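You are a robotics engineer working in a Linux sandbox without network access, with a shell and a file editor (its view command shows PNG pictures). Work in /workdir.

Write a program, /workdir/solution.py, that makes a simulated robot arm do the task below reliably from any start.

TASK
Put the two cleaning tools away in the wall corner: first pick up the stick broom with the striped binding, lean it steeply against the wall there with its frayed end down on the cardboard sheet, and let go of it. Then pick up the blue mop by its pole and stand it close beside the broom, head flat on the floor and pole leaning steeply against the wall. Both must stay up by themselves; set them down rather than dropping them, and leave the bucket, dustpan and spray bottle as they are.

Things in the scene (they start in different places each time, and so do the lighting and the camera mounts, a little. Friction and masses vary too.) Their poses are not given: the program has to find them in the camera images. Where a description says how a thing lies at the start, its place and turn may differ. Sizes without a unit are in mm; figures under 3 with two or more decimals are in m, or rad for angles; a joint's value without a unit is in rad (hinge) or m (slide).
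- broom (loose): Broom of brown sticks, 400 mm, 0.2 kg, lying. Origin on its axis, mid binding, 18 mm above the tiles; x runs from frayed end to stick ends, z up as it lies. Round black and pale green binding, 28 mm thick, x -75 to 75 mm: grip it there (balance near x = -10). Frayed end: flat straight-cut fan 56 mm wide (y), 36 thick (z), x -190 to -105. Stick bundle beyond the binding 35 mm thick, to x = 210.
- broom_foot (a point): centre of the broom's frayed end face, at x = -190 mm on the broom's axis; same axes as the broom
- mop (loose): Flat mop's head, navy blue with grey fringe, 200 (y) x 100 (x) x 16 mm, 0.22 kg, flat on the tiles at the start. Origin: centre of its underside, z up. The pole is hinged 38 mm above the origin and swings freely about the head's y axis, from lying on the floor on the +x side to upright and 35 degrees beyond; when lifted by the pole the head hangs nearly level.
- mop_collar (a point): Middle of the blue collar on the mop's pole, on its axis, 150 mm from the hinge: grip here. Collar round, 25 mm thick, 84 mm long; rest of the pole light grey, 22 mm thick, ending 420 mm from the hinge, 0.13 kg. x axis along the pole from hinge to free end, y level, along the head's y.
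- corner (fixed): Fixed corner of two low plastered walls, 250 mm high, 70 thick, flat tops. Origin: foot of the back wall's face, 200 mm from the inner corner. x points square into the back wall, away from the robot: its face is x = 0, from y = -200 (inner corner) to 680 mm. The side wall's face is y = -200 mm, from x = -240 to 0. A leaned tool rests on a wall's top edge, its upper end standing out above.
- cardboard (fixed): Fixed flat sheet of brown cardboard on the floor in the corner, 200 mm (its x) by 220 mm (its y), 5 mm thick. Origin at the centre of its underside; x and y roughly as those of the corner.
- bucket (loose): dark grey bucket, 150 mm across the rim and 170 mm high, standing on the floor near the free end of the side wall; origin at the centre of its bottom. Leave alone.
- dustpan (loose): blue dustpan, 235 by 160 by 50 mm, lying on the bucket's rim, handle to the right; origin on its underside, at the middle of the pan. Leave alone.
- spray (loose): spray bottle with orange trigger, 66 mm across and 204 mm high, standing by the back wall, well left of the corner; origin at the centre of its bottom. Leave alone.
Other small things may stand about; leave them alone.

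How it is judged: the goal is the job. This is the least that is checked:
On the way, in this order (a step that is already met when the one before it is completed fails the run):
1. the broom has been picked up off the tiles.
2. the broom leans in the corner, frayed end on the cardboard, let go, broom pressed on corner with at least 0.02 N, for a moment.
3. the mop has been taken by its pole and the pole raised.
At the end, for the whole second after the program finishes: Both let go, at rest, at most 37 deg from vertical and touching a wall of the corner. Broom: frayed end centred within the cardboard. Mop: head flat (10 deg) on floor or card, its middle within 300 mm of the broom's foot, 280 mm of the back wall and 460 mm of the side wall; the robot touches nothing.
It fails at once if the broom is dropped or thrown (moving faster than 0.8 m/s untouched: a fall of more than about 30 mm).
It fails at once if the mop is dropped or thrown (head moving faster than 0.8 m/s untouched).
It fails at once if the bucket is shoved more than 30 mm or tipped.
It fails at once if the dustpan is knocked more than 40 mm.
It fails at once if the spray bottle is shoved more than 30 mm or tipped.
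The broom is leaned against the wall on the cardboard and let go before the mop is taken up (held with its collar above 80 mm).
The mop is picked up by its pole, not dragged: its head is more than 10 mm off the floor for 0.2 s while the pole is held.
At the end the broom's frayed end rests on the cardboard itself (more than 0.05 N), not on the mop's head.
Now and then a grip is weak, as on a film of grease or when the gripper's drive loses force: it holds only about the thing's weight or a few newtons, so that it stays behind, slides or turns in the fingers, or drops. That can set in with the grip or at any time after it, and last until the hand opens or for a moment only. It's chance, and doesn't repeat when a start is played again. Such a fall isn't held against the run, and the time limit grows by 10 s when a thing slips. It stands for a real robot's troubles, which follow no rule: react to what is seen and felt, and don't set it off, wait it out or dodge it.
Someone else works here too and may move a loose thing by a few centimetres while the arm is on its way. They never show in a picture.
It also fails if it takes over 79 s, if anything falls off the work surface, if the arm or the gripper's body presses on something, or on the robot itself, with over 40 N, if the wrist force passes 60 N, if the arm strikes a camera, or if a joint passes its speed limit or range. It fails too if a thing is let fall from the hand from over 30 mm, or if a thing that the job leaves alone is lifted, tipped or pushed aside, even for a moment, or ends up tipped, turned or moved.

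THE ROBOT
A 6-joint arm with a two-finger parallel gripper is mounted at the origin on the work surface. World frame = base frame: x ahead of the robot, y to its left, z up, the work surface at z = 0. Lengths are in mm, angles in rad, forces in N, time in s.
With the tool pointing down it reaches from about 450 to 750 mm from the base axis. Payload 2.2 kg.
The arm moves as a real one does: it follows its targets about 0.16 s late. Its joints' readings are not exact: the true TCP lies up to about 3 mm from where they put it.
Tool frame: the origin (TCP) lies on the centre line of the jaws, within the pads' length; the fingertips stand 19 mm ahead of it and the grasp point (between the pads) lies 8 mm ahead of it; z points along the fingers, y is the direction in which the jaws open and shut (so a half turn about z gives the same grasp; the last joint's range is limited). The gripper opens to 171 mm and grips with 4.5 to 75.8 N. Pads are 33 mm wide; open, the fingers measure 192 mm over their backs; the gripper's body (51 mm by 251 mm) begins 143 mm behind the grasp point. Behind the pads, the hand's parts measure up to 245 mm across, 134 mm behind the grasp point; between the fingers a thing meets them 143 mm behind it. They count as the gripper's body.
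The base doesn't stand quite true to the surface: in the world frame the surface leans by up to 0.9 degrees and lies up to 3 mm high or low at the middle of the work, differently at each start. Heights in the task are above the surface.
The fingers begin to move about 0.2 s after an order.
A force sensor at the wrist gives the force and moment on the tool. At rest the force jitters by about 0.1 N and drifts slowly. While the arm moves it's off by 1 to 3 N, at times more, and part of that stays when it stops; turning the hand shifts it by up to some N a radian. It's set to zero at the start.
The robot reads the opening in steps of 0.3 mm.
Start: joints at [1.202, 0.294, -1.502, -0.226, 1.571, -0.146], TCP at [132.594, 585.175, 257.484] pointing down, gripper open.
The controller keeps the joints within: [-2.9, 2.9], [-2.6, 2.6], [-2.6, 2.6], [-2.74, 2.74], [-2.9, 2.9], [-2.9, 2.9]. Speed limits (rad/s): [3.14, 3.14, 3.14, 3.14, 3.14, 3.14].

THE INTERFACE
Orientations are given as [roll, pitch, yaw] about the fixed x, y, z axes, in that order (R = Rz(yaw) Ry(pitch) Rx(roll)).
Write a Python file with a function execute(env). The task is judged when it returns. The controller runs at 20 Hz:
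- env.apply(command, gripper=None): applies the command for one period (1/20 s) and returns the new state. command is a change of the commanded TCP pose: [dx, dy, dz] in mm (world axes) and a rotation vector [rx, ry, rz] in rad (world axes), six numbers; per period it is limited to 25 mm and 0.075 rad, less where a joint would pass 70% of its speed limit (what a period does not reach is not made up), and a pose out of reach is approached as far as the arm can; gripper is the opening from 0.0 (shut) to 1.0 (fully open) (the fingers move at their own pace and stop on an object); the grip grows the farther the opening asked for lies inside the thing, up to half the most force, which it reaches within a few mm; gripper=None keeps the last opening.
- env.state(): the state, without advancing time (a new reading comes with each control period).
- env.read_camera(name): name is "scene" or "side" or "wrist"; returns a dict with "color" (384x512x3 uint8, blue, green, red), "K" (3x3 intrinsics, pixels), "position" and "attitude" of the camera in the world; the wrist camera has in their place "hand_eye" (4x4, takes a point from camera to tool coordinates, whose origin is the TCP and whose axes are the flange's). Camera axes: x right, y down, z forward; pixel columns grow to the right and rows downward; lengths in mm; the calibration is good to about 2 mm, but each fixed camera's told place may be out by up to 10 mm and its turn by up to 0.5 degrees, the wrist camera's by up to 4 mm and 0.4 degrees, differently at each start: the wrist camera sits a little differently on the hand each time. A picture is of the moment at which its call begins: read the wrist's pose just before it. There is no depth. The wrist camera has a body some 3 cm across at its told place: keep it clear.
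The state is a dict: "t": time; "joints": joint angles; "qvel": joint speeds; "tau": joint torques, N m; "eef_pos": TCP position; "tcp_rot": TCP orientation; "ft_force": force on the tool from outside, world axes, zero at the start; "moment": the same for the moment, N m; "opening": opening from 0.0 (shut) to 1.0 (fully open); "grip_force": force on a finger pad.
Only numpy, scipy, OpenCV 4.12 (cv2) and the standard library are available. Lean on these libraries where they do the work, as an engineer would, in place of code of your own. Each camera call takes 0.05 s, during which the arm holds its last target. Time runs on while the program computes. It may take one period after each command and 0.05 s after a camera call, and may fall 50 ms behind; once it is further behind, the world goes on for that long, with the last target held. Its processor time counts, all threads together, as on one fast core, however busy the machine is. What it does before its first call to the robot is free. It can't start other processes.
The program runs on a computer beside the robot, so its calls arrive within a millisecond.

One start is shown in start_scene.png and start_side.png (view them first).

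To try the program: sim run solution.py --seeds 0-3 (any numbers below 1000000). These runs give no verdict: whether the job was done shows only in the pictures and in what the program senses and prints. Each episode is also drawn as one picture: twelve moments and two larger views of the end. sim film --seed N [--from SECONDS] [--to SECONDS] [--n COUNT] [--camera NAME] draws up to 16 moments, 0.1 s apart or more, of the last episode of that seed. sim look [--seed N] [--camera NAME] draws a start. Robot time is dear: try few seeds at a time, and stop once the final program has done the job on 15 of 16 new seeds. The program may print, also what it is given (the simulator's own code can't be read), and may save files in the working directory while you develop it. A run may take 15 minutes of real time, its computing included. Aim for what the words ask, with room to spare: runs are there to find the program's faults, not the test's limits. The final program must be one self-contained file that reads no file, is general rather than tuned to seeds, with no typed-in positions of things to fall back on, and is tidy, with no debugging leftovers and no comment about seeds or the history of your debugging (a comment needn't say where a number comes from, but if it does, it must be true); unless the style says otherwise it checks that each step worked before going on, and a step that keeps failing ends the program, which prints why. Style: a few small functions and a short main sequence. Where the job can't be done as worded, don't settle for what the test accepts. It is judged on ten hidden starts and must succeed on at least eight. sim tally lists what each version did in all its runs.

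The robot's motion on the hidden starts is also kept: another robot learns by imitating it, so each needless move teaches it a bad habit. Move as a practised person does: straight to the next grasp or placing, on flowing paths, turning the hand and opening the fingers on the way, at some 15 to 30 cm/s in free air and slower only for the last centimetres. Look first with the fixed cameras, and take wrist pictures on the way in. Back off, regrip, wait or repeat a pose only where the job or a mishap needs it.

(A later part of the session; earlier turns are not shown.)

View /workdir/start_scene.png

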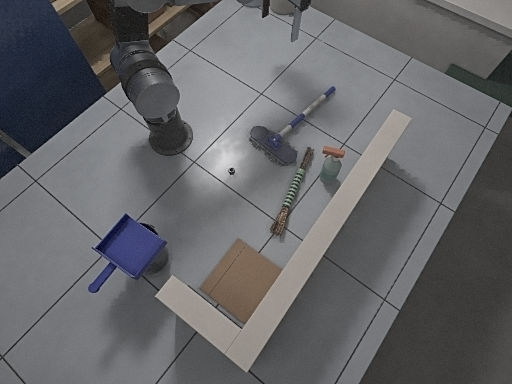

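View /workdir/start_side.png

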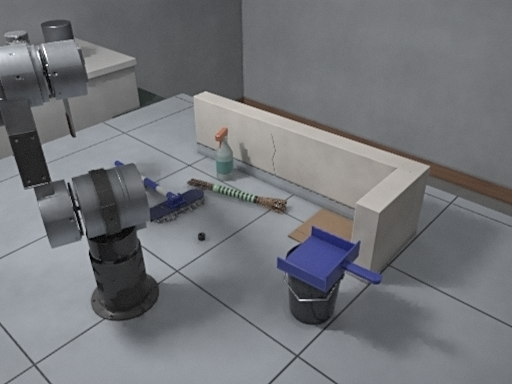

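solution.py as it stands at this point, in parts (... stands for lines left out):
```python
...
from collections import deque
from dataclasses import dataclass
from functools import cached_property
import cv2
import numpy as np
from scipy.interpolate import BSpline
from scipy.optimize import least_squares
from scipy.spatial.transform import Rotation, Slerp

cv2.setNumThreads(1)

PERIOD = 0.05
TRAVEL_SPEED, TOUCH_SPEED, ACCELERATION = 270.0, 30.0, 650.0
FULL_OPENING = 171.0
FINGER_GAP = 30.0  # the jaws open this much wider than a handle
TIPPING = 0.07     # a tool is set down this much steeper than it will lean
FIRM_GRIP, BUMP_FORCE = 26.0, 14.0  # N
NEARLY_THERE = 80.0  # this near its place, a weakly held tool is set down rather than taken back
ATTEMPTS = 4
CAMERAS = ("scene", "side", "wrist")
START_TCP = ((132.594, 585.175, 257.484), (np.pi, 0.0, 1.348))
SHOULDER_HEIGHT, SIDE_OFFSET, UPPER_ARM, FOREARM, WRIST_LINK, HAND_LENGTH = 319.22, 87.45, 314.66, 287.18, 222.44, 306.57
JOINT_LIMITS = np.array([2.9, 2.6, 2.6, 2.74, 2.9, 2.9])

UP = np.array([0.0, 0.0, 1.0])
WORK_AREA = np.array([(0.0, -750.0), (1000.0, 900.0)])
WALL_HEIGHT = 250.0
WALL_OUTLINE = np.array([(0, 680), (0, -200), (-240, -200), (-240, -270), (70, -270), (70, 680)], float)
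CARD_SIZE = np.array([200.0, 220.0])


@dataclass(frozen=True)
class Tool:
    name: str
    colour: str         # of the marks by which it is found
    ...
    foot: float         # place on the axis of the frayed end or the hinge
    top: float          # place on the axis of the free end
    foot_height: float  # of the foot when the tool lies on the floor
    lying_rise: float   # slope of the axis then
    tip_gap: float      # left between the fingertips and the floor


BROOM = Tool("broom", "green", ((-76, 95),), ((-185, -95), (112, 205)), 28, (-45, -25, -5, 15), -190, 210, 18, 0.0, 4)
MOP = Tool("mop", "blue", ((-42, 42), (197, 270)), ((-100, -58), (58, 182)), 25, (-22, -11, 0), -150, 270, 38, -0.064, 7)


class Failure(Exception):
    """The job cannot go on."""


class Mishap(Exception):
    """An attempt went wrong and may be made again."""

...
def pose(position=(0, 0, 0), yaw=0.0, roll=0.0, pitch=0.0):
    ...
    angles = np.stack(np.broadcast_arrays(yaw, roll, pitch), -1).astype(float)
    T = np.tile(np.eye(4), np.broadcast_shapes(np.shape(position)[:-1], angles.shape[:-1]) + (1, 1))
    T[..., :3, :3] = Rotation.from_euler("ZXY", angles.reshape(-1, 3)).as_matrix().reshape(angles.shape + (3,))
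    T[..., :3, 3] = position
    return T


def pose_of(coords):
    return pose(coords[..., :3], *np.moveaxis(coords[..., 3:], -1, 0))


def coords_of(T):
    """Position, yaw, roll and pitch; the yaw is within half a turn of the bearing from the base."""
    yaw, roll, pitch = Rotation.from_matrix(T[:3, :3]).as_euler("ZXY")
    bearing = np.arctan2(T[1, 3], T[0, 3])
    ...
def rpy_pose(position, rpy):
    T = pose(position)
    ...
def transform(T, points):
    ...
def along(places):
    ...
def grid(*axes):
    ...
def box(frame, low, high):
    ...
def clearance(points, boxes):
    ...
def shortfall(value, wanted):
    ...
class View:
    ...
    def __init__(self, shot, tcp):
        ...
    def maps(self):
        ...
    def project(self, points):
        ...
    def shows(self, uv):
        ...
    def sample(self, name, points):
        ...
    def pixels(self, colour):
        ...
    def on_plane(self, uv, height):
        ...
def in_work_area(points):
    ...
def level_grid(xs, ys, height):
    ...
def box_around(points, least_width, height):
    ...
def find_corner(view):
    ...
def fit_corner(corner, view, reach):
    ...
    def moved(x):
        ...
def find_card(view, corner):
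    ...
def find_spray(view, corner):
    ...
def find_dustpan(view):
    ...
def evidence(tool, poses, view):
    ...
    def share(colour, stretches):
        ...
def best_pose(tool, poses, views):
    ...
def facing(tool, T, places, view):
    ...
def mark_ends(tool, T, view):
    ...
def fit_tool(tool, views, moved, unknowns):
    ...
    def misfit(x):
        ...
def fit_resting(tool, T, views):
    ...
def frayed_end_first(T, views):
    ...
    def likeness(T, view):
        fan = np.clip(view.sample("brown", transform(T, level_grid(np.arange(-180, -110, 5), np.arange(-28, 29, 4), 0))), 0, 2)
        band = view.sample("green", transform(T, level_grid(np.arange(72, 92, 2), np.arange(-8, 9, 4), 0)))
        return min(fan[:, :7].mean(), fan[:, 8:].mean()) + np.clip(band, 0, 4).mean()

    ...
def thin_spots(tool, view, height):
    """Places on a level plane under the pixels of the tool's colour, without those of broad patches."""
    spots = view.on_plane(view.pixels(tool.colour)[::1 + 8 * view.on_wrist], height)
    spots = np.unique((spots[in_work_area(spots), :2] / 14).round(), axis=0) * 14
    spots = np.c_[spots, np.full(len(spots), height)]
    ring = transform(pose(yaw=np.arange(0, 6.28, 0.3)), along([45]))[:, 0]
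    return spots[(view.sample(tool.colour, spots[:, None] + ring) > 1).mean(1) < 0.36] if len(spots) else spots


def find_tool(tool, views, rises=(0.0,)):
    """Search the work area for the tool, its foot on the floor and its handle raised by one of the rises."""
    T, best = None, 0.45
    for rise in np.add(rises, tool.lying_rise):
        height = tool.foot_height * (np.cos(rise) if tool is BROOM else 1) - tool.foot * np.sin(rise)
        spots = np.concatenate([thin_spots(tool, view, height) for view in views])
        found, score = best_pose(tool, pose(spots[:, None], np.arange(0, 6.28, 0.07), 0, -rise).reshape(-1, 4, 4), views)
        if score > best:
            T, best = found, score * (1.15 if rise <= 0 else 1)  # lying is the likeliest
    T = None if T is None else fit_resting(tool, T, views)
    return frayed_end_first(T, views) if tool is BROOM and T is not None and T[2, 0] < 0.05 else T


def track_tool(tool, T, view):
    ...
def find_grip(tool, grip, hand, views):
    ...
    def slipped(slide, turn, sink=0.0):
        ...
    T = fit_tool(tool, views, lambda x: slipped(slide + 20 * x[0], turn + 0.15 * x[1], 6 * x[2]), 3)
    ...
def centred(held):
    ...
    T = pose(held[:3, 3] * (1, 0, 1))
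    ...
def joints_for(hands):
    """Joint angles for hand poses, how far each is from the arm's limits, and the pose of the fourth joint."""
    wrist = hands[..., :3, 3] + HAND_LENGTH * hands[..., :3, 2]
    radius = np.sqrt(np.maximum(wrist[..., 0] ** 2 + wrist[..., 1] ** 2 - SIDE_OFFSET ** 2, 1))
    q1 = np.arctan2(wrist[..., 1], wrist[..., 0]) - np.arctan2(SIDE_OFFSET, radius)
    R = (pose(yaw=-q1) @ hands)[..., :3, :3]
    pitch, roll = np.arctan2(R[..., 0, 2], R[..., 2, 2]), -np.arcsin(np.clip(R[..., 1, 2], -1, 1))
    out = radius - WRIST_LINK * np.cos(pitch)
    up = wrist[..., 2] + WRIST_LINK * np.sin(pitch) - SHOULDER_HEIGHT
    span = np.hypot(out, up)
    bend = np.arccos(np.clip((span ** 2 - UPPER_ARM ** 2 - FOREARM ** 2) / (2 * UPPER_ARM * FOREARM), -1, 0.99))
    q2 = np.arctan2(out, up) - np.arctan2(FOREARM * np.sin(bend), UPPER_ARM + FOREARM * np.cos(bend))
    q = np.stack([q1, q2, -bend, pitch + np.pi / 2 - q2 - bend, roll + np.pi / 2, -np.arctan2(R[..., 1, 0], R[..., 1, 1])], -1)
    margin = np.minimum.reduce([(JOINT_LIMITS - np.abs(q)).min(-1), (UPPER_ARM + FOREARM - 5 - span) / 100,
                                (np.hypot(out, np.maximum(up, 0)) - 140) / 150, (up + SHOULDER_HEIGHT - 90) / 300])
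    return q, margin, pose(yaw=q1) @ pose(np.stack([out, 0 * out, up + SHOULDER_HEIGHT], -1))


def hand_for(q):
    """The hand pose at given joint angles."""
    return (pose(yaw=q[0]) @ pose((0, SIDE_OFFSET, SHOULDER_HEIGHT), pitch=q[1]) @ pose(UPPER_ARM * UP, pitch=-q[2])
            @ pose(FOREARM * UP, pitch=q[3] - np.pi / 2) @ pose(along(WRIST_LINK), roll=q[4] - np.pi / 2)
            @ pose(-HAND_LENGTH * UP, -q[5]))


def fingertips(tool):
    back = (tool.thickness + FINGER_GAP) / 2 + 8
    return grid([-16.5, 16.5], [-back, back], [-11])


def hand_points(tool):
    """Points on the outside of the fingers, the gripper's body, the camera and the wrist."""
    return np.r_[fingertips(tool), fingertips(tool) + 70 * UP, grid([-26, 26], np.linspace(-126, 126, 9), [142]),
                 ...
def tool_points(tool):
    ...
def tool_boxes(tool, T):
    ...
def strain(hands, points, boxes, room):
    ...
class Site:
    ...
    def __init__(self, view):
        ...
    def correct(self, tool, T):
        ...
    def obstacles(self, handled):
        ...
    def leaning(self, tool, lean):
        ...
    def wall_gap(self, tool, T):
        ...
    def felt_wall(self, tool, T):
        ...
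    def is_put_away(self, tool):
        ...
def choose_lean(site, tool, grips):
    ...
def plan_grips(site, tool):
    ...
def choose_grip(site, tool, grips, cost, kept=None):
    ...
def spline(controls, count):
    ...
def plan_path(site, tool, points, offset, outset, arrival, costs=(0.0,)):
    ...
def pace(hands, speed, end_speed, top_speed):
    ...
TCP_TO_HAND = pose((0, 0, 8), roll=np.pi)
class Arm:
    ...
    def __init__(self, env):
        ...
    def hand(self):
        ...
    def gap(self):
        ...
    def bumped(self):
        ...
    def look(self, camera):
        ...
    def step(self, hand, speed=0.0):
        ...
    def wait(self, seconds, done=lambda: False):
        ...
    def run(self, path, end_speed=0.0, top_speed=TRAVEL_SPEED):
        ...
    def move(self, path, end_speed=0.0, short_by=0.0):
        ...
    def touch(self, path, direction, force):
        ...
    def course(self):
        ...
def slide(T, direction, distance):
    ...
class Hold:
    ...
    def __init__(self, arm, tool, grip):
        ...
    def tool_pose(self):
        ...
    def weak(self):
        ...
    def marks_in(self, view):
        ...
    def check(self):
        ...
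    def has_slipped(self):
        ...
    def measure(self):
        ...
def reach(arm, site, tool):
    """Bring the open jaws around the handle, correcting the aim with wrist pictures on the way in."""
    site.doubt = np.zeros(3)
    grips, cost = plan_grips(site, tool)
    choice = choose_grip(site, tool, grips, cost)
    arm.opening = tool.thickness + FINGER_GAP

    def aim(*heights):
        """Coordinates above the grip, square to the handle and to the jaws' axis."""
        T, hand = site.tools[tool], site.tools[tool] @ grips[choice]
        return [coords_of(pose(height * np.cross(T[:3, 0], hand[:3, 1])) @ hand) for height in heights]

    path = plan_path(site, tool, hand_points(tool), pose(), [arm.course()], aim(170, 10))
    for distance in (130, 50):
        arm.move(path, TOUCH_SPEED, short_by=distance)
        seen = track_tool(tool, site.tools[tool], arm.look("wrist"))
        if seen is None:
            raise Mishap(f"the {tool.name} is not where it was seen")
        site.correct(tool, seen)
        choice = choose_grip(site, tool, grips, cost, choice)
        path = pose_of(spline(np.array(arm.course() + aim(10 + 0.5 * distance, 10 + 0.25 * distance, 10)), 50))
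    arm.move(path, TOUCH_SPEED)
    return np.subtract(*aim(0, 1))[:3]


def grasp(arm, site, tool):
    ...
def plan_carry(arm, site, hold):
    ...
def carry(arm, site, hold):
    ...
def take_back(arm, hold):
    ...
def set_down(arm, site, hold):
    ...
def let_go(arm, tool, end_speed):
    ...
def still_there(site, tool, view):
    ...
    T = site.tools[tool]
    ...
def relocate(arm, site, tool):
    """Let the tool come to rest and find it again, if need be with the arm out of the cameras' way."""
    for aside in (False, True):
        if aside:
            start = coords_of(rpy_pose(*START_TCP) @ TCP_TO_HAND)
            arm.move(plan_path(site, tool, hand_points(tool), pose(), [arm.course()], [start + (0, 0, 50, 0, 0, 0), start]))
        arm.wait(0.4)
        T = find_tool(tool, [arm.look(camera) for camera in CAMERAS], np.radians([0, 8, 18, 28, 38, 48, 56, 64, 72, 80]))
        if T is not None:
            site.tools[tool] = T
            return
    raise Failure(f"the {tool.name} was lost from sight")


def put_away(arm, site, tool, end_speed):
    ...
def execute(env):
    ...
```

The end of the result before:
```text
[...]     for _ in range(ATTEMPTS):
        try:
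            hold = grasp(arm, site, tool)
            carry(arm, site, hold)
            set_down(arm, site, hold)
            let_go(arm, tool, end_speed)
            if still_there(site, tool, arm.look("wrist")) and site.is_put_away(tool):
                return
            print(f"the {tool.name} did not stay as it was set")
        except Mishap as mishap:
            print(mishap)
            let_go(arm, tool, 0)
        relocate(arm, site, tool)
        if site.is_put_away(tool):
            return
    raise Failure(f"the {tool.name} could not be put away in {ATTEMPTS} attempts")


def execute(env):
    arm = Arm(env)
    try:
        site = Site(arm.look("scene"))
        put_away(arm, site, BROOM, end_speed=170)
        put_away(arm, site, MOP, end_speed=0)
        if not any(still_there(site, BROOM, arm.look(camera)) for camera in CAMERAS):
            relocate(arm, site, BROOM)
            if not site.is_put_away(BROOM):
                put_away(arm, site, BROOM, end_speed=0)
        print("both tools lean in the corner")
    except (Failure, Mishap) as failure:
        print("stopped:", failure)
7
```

```bash
cd /workdir; python3 - <<'E'
s=open('solution.py').read()
def rep(a,b):
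    global s
    assert a in s,a
    s=s.replace(a,b)
i=s.index('PERIOD = 0.05');j=s.index('UP = np.array')
s=s[:i]+'''PERIOD = 0.05
TRAVEL_SPEED, TOUCH_SPEED, ACCELERATION = 270.0, 30.0, 650.0
FINGER_GAP = 30.0    # the jaws open this much wider than a handle
TIPPING = 0.07       # a tool is set down this much steeper than it will lean
NEARLY_THERE = 80.0  # this near its place, a weakly held tool is set down rather than taken back
FIRM_GRIP = 26.0     # N on a pad
BUMP_FORCE = 14.0    # N at the wrist
ATTEMPTS = 4

CAMERAS = ("scene", "side", "wrist")
FULL_OPENING = 171.0
START_TCP = ((132.594, 585.175, 257.484), (np.pi, 0.0, 1.348))
JOINT_LIMITS = np.array([2.9, 2.6, 2.6, 2.74, 2.9, 2.9])
# Link lengths, fitted to the arm's own readings of its joints and its TCP.
SHOULDER_HEIGHT, SIDE_OFFSET, UPPER_ARM, FOREARM = 319.22, 87.45, 314.66, 287.18
WRIST_LINK, HAND_LENGTH = 222.44, 306.57

'''+s[j:]
i=s.index('BROOM = Tool(');j=s.index('class Failure')
s=s[:i]+'''BROOM = Tool("broom", "green", marks=((-76, 95),), others=((-185, -95), (112, 205)), thickness=28,
             holds=(-45, -25, -5, 15), foot=-190, top=210, foot_height=18, lying_rise=0.0, tip_gap=4)
MOP = Tool("mop", "blue", marks=((-42, 42), (197, 270)), others=((-100, -58), (58, 182)), thickness=25,
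           holds=(-22, -11, 0), foot=-150, top=270, foot_height=38, lying_rise=-0.064, tip_gap=7)


'''+s[j:]
rep('''        fan = np.clip(view.sample("brown", transform(T, level_grid(np.arange(-180, -110, 5), np.arange(-28, 29, 4), 0))), 0, 2)
''','''        fan = view.sample("brown", transform(T, level_grid(np.arange(-180, -110, 5), np.arange(-28, 29, 4), 0)))
''')
rep('return min(fan[:, :7].mean(), fan[:, 8:].mean()) + np.clip(band, 0, 4).mean()','return min(fan[:, :7].clip(0, 2).mean(), fan[:, 8:].clip(0, 2).mean()) + band.clip(0, 4).mean()')
rep('''        found, score = best_pose(tool, pose(spots[:, None], np.arange(0, 6.28, 0.07), 0, -rise).reshape(-1, 4, 4), views)
''','''        poses = pose(spots[:, None], np.arange(0, 2 * np.pi, 0.07), 0, -rise).reshape(-1, 4, 4)
        found, score = best_pose(tool, poses, views)
''')
rep('np.arange(0, 6.28, 0.3)','np.arange(0, 2 * np.pi, 0.3)')
rep('''pitch + np.pi / 2 - q2 - bend, roll + np.pi / 2, -np.arctan2''','''pitch + np.pi / 2 - q2 - bend, roll + np.pi / 2,
                  -np.arctan2''')
rep('''            arm.move(plan_path(site, tool, hand_points(tool), pose(), [arm.course()], [start + (0, 0, 50, 0, 0, 0), start]))
''','''            arrival = [start + (0, 0, 50, 0, 0, 0), start]
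            arm.move(plan_path(site, tool, hand_points(tool), pose(), [arm.course()], arrival))
''')
rep('''        T = find_tool(tool, [arm.look(camera) for camera in CAMERAS], np.radians([0, 8, 18, 28, 38, 48, 56, 64, 72, 80]))
''','''        views = [arm.look(camera) for camera in CAMERAS]
        T = find_tool(tool, views, np.radians([0, 8, 18, 28, 38, 48, 56, 64, 72, 80]))
''')
rep('''"""Follow a path slowly''' if False else '''def pose_of(coords):
''','''def pose_of(coords):
    """The inverse of coords_of, for any number of poses."""
''')
rep('''    """Bring the open jaws around the handle, correcting the aim with wrist pictures on the way in."""''','''    """Bring the open jaws to the handle, aiming with wrist pictures on the way; return the direction onwards."""''')
rep('''def fingertips(tool):
''','''def fingertips(tool):
    """Outer corners of the fingertips when the jaws are open for the tool."""
''')
open('solution.py','w').write(s)
E
awk 'length>120' solution.py; sed -n '/^def frayed_end_first/,/^def spline/p' solution.py; sim run solution.py --seeds 100-103
```

```text
def frayed_end_first(T, views):
    """The broom's pose or its reverse, whichever has the wide fan and the broad green band in place."""
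    def likeness(T, view):
        fan = view.sample("brown", transform(T, level_grid(np.arange(-180, -110, 5), np.arange(-28, 29, 4), 0)))
        band = view.sample("green", transform(T, level_grid(np.arange(72, 92, 2), np.arange(-8, 9, 4), 0)))
        return min(fan[:, :7].clip(0, 2).mean(), fan[:, 8:].clip(0, 2).mean()) + band.clip(0, 4).mean()

    reverse = T @ pose((sum(BROOM.marks[0]), 0, 0), np.pi)
    return max((T, reverse), key=lambda T: sum(likeness(T, view) for view in views))


def thin_spots(tool, view, height):
    """Places on a level plane under the pixels of the tool's colour, without those of broad patches."""
    spots = view.on_plane(view.pixels(tool.colour)[::1 + 8 * view.on_wrist], height)
    spots = np.unique((spots[in_work_area(spots), :2] / 14).round(), axis=0) * 14
    spots = np.c_[spots, np.full(len(spots), height)]
    ring = transform(pose(yaw=np.arange(0, 2 * np.pi, 0.3)), along([45]))[:, 0]
    return spots[(view.sample(tool.colour, spots[:, None] + ring) > 1).mean(1) < 0.36] if len(spots) else spots


def find_tool(tool, views, rises=(0.0,)):
    """Search the work area for the tool, its foot on the floor and its handle raised by one of the rises."""
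    T, best = None, 0.45
    for rise in np.add(rises, tool.lying_rise):
        height = tool.foot_height * (np.cos(rise) if tool is BROOM else 1) - tool.foot * np.sin(rise)
        spots = np.concatenate([thin_spots(tool, view, height) for view in views])
        poses = pose(spots[:, None], np.arange(0, 2 * np.pi, 0.07), 0, -rise).reshape(-1, 4, 4)
        found, score = best_pose(tool, poses, views)
        if score > best:
            T, best = found, score * (1.15 if rise <= 0 else 1)  # lying is the likeliest
    T = None if T is None else fit_resting(tool, T, views)
    return frayed_end_first(T, views) if tool is BROOM and T is not None and T[2, 0] < 0.05 else T


def track_tool(tool, T, view):
    """The tool's pose in a new picture, if it is within a few centimetres of T."""
    moves = grid(np.arange(-54, 55, 9), np.arange(-54, 55, 9), [0], np.arange(-0.2, 0.21, 0.1), [0], [0])
    found, score = best_pose(tool, pose_of(coords_of(T) + moves), [view])
    if evidence(tool, T[None], view)[0] > score - 0.1:
        found = T
    return fit_resting(tool, found, [view]) if score > 0.2 else None


def find_grip(tool, grip, hand, views):
    """The grip after the tool has slid or turned between the pads, or None."""
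    def slipped(slide, turn, sink=0.0):
        return hand @ pose(pitch=turn) @ np.linalg.inv(grip) @ pose(along(slide) + sink * UP)

    slips = grid(np.arange(-120, 61, 5), np.arange(-1.0, 0.8, 0.04))
    scores = sum(evidence(tool, slipped(*slips.T), view) for view in views) - np.abs(slips) @ (0.001, 0.1)
    slide, turn = slips[scores.argmax()]
    T = fit_tool(tool, views, lambda x: slipped(slide + 20 * x[0], turn + 0.15 * x[1], 6 * x[2]), 3)
    return None if T is None or scores.max() < 0.3 else np.linalg.inv(T) @ hand


def centred(held):
    """A tool's pose in the hand, moved into the plane midway between the jaws."""
    T = pose(held[:3, 3] * (1, 0, 1))
    T[:3, :3] = Rotation.align_vectors([held[:3, 0] * (1, 0, 1)], [held[:3, 0]])[0].as_matrix() @ held[:3, :3]
    return T


# ---------------------------------------------------------------- planning

def joints_for(hands):
    """Joint angles for hand poses, how far each is from the arm's limits, and the pose of the fourth joint."""
    wrist = hands[..., :3, 3] + HAND_LENGTH * hands[..., :3, 2]
    radius = np.sqrt(np.maximum(wrist[..., 0] ** 2 + wrist[..., 1] ** 2 - SIDE_OFFSET ** 2, 1))
    q1 = np.arctan2(wrist[..., 1], wrist[..., 0]) - np.arctan2(SIDE_OFFSET, radius)
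    R = (pose(yaw=-q1) @ hands)[..., :3, :3]
    pitch, roll = np.arctan2(R[..., 0, 2], R[..., 2, 2]), -np.arcsin(np.clip(R[..., 1, 2], -1, 1))
    out = radius - WRIST_LINK * np.cos(pitch)
    up = wrist[..., 2] + WRIST_LINK * np.sin(pitch) - SHOULDER_HEIGHT
    span = np.hypot(out, up)
    bend = np.arccos(np.clip((span ** 2 - UPPER_ARM ** 2 - FOREARM ** 2) / (2 * UPPER_ARM * FOREARM), -1, 0.99))
    q2 = np.arctan2(out, up) - np.arctan2(FOREARM * np.sin(bend), UPPER_ARM + FOREARM * np.cos(bend))
    q = np.stack([q1, q2, -bend, pitch + np.pi / 2 - q2 - bend, roll + np.pi / 2,
                  -np.arctan2(R[..., 1, 0], R[..., 1, 1])], -1)
    margin = np.minimum.reduce([(JOINT_LIMITS - np.abs(q)).min(-1), (UPPER_ARM + FOREARM - 5 - span) / 100,
                                (np.hypot(out, np.maximum(up, 0)) - 140) / 150, (up + SHOULDER_HEIGHT - 90) / 300])
    return q, margin, pose(yaw=q1) @ pose(np.stack([out, 0 * out, up + SHOULDER_HEIGHT], -1))


def hand_for(q):
    """The hand pose at given joint angles."""
    return (pose(yaw=q[0]) @ pose((0, SIDE_OFFSET, SHOULDER_HEIGHT), pitch=q[1]) @ pose(UPPER_ARM * UP, pitch=-q[2])
            @ pose(FOREARM * UP, pitch=q[3] - np.pi / 2) @ pose(along(WRIST_LINK), roll=q[4] - np.pi / 2)
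            @ pose(-HAND_LENGTH * UP, -q[5]))


def fingertips(tool):
    """Outer corners of the fingertips when the jaws are open for the tool."""
    back = (tool.thickness + FINGER_GAP) / 2 + 8
    return grid([-16.5, 16.5], [-back, back], [-11])


def hand_points(tool):
    """Points on the outside of the fingers, the gripper's body, the camera and the wrist."""
    return np.r_[fingertips(tool), fingertips(tool) + 70 * UP, grid([-26, 26], np.linspace(-126, 126, 9), [142]),
                 grid([-26, 26], [-126, 0, 126], [228]), grid([-26, 26], [-126, 126], [185]),
                 [(88, 0, 212), (45, 0, 300), (0, -45, 300), (0, 45, 300)]]


def tool_points(tool):
    """Points on the outside of a carried tool; the mop's head is taken to turn with the pole."""
    handle = grid(np.linspace(tool.foot + 60, tool.top, 8), [-15, 15], [0])
    foot = grid([0], [-28, 28], [0]) if tool is BROOM else grid([-30], np.linspace(-105, 105, 5), [-40, 0, 40])
    return np.r_[handle, foot + along(tool.foot)]


def tool_boxes(tool, T):
    handle = box(T, (tool.foot, -20, -18), (tool.top, 20, 18))
    if tool is BROOM:
        return [handle]
    hinge = transform(T, along([tool.foot]))[0]
    return [handle, box(pose(hinge, coords_of(T)[3]), (-50, -110, -40), (50, 110, 0))]


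def strain(hands, points, boxes, room):
    """Cost of hand poses: too little room around the points on them, or too near the arm's limits."""
    _, margin, joint = joints_for(hands)
    points = np.concatenate([transform(hands, points), transform(joint, grid([45], [-60, 130], [-45]))], -2)
    return shortfall(clearance(points, boxes), room) + shortfall(margin, 0.25)


class Site:
    """What is known of the corner and of the things about it."""

    def __init__(self, view):
        self.corner = find_corner(view)
        self.card = find_card(view, self.corner)
        self.spray, self.dustpan = find_spray(view, self.corner), find_dustpan(view)
        self.doubt = np.zeros(3)
        self.tools = {tool: find_tool(tool, [view]) for tool in (BROOM, MOP)}
        for tool, T in self.tools.items():
            if T is None:
                raise Failure(f"the {tool.name} was not found")

    def correct(self, tool, T):
        """Note a tool's pose as seen from close by.

        Either the tool has been moved or the fixed camera is off, and then the bottle is elsewhere too.
        """
        self.doubt = np.clip(self.doubt + (T - self.tools[tool])[:3, 3], -25, 25) * (1, 1, 0)
        self.tools[tool] = T

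    def obstacles(self, handled):
        walls = [box(self.corner, (0, -270, -50), (70, 680, WALL_HEIGHT)),
                 box(self.corner, (-240, -270, -50), (70, -200, WALL_HEIGHT))]
        tools = [b for tool, T in self.tools.items() if tool is not handled for b in tool_boxes(tool, T)]
        spray = [self.spray, (self.spray[0] @ pose(-self.doubt), self.spray[1])]
        return walls + tools + spray + [self.dustpan, box(pose(), (-80, -80, -50), (80, 80, 400))]

    def leaning(self, tool, lean):
        """Pose of the tool leaning on the back wall: the broom on the card, the mop's head just beside it."""
        if tool is BROOM:
            side, height = self.card[1] + 30, 5 + 18 * np.sin(lean)
        else:
            side, height = self.card[1] + CARD_SIZE[1] / 2 + 120, tool.foot_height
        distance = (WALL_HEIGHT - height) * np.tan(lean) + tool.thickness / 2 / np.cos(lean)
        return self.corner @ pose((-distance, side, height), pitch=lean - np.pi / 2) @ pose(along(-tool.foot))

    def wall_gap(self, tool, T):
        """Angle through which a standing tool has to tip to meet the back wall's top edge."""
        foot, top = transform(np.linalg.inv(self.corner) @ T, along([tool.foot, tool.top]))
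        rise = WALL_HEIGHT - tool.foot_height
        return (np.arctan2(-foot[0], rise) - tool.thickness / 2 / np.hypot(foot[0], rise)
                - np.arctan2(top[0] - foot[0], top[2] - foot[2]))

    def felt_wall(self, tool, T):
        """Shift the corner to where a tool met it, if that is within the camera's error."""
        shift = -WALL_HEIGHT * self.wall_gap(tool, T)
        if abs(shift) < 15:
            self.corner = self.corner @ pose(along(shift))

    def is_put_away(self, tool):
        """Whether the tool, as last seen, leans steeply on the back wall with its foot in its place."""
        T = self.tools[tool]
        if T[2, 0] < np.cos(np.radians(34)) or self.wall_gap(tool, T) > 0.14:
            return False
        feet = {t: transform(np.linalg.inv(self.corner) @ P, along([t.foot]))[0, :2] for t, P in self.tools.items()}
        if tool is BROOM:
            return np.all(np.abs(feet[BROOM] - self.card) < CARD_SIZE / 2 - 15)
        return np.linalg.norm(feet[MOP] - feet[BROOM]) < 280 and feet[MOP][1] < 240


def choose_lean(site, tool, grips):
    """For each grip the least cost of leaning the tool with it, and the angle that gives it."""
    leans = np.radians([20, 23, 26])
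    foot = pose(along(tool.foot))
    stances = np.array([site.leaning(tool, lean) for lean in leans])[:, None]
    steeper = stances @ foot @ pose(pitch=-TIPPING) @ np.linalg.inv(foot)
    cost = strain(stances @ grips, hand_points(tool), site.obstacles(tool), 20)
    cost += shortfall(joints_for(steeper @ grips)[1], 0.2) + 1.5 * (leans - leans[0])[:, None]
    return cost.min(0), leans[cost.argmin(0)]


def plan_grips(site, tool):
    """Grips, slanted up the handle and rolled about it, each with what it costs apart from the pick."""
    hold, roll, slant = grid(tool.holds, np.arange(-0.48, 0.49, 0.08), np.radians(np.arange(5, 46, 5))).T
    T, grips = site.tools[tool], pose(along(hold), 0, roll, slant)
    normals = pose(roll=roll)[:, :3, 2]
    lowest = transform(T @ grips, fingertips(tool))[..., 2].min(1)
    raised = np.maximum((tool.tip_gap - lowest) / np.cos(roll), -4)
    grips[:, :3, 3] += normals * raised[:, None]
    bite = 11 * np.cos(slant) + 8 * np.sin(slant) - raised  # of the pads beyond the axis
    cost = shortfall(bite, 10) + 0.5 * roll ** 2 + 0.5 * (slant - 0.52) ** 2 + ((hold + 5) / 200) ** 2
    return grips, cost + choose_lean(site, tool, grips)[0]


def choose_grip(site, tool, grips, cost, kept=None):
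    """The cheapest grip for the tool where it now is; an earlier choice is kept unless clearly worse."""
    cost = cost + 2 * strain(site.tools[tool] @ grips, hand_points(tool), site.obstacles(tool), 35)
    choice = kept if kept is not None and cost[kept] < cost.min() + 0.1 else cost.argmin()
    hand = site.tools[tool] @ grips[choice]
    if clearance(transform(hand, hand_points(tool)), site.obstacles(tool)) < -5 or joints_for(hand)[1] < -0.1:
        raise Failure(f"there is no room or reach to grip the {tool.name}")
    return choice


def spline(controls, count):
seed 100: ran (23.83 s, 0.13 s of it while the program computed)
  peaks (forces smoothed over 0.04 s; joint_speed as a share of its limit): {'wrist_N': 17.46, 'joint_speed': 0.51}
  printed:
    both tools lean in the corner
seed 101: ran (22.82 s, 0.12 s of it while the program computed)
  peaks (forces smoothed over 0.04 s; joint_speed as a share of its limit): {'wrist_N': 7.08, 'joint_speed': 0.51}
  printed:
    both tools lean in the corner
seed 102: ran (25.21 s, 0.11 s of it while the program computed)
  peaks (forces smoothed over 0.04 s; joint_speed as a share of its limit): {'wrist_N': 6.72, 'joint_speed': 0.5}; upsets: ['broom was moved 26 mm at 2.6 s']
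  printed:
    both tools lean in the corner
seed 103: ran (23.31 s, 0.11 s of it while the program computed)
  peaks (forces smoothed over 0.04 s; joint_speed as a share of its limit): {'wrist_N': 9.85, 'joint_speed': 0.51}; upsets: ['broom was moved 18 mm at 2.3 s']
  printed:
    both tools lean in the corner
seed 100 drawn, picture: /workdir/pics/film_41_100.png
seed 101 drawn, picture: /workdir/pics/film_41_101.png
seed 102 drawn, picture: /workdir/pics/film_41_102.png
seed 103 drawn, picture: /workdir/pics/film_41_103.png
4 run
```

```bash
cd /workdir; sim run solution.py --seeds 104-107 | grep -v drawn; cat > dev/ends.py <<'E'
import sys,glob,cv2,numpy as np
ims=[]
for s in range(int(sys.argv[1]),int(sys.argv[2])+1):
    f=max(glob.glob('/workdir/pics/film_*_%d.png'%s),key=lambda f:int(f.split('_')[1]))
    ims.append(cv2.putText(cv2.resize(cv2.imread(f)[675:],None,fx=.8,fy=.8),str(s),(200,30),0,1,(0,0,255),2))
cv2.imwrite('/workdir/dev/a.png',np.vstack([np.hstack(ims[i:i+2]) for i in range(0,len(ims),2)]))
E
python3 dev/ends.py 100 107
```

View /workdir/dev/a.png

```text
seed 104: ran (23.87 s, 0.12 s of it while the program computed)
  peaks (forces smoothed over 0.04 s; joint_speed as a share of its limit): {'wrist_N': 6.49, 'joint_speed': 0.51}
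  printed:
    both tools lean in the corner
seed 105: ran (22.57 s, 0.12 s of it while the program computed)
  peaks (forces smoothed over 0.04 s; joint_speed as a share of its limit): {'wrist_N': 9.86, 'joint_speed': 0.51}; upsets: ['broom was moved 29 mm at 2.8 s']
  printed:
    both tools lean in the corner
seed 106: ran (23.52 s, 0.12 s of it while the program computed)
  peaks (forces smoothed over 0.04 s; joint_speed as a share of its limit): {'wrist_N': 8.38, 'joint_speed': 0.5}
  printed:
    both tools lean in the corner
seed 107: ran (23.27 s, 0.12 s of it while the program computed)
  peaks (forces smoothed over 0.04 s; joint_speed as a share of its limit): {'wrist_N': 6.55, 'joint_speed': 0.5}
  printed:
    both tools lean in the corner
4 run
```

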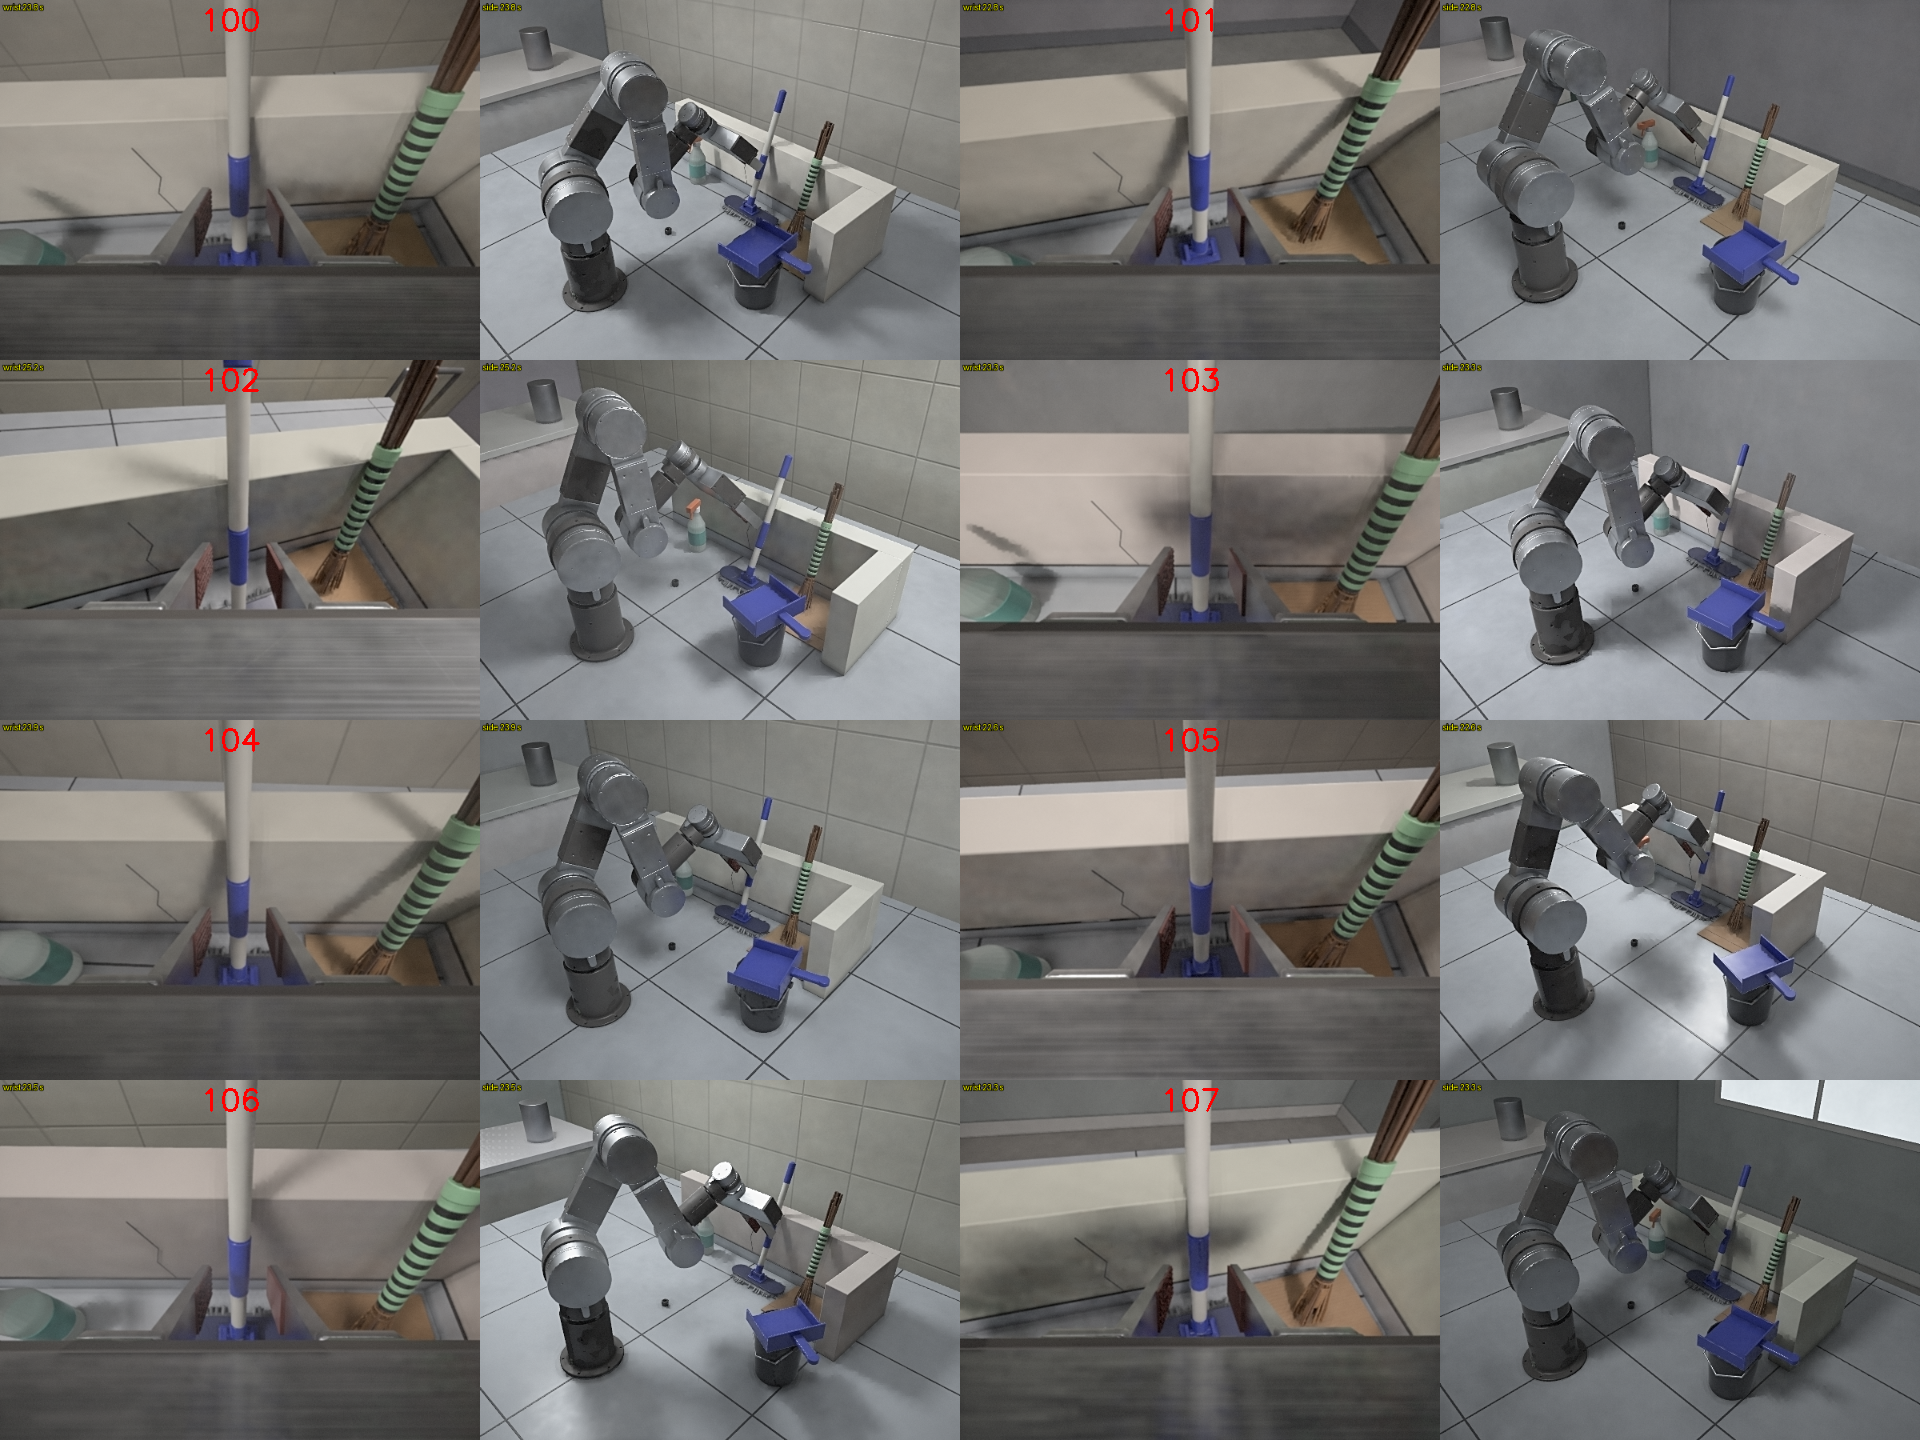

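```bash
cd /workdir; sim run solution.py --seeds 108-111 | grep -v drawn; sim run solution.py --seeds 112-115 | grep -v drawn; python3 dev/ends.py 108 115
```

View /workdir/dev/a.png

```text
seed 108: ran (25.01 s, 0.11 s of it while the program computed)
  peaks (forces smoothed over 0.04 s; joint_speed as a share of its limit): {'wrist_N': 11.28, 'joint_speed': 0.51}; upsets: ['broom was moved 27 mm at 2.6 s']
  printed:
    both tools lean in the corner
seed 109: ran (22.35 s, 0.1 s of it while the program computed)
  peaks (forces smoothed over 0.04 s; joint_speed as a share of its limit): {'wrist_N': 7.62, 'joint_speed': 0.51}
  printed:
    both tools lean in the corner
seed 110: ran (41.51 s, 2.21 s of it while the program computed)
  peaks (forces smoothed over 0.04 s; joint_speed as a share of its limit): {'wrist_N': 27.13, 'joint_speed': 0.5}
  printed:
    the grip on the broom did not hold
    the grip on the broom did not hold
    the grip on the broom did not hold
    both tools lean in the corner
seed 111: ran (29.47 s, 0.72 s of it while the program computed)
  peaks (forces smoothed over 0.04 s; joint_speed as a share of its limit): {'wrist_N': 9.15, 'joint_speed': 0.51}
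  printed:
    the grip on the broom did not hold
    both tools lean in the corner
4 run
seed 112: ran (22.44 s, 0.09 s of it while the program computed)
  peaks (forces smoothed over 0.04 s; joint_speed as a share of its limit): {'wrist_N': 29.81, 'joint_speed': 0.52}
  printed:
    both tools lean in the corner
seed 113: ran (25.11 s, 0.11 s of it while the program computed)
  peaks (forces smoothed over 0.04 s; joint_speed as a share of its limit): {'wrist_N': 5.38, 'joint_speed': 0.51}
  printed:
    both tools lean in the corner
seed 114: ran (23.16 s, 0.11 s of it while the program computed)
  peaks (forces smoothed over 0.04 s; joint_speed as a share of its limit): {'wrist_N': 12.06, 'joint_speed': 0.51}
  printed:
    both tools lean in the corner
seed 115: ran (22.72 s, 0.17 s of it while the program computed)
  peaks (forces smoothed over 0.04 s; joint_speed as a share of its limit): {'wrist_N': 11.16, 'joint_speed': 0.51}
  printed:
    both tools lean in the corner
4 run
```

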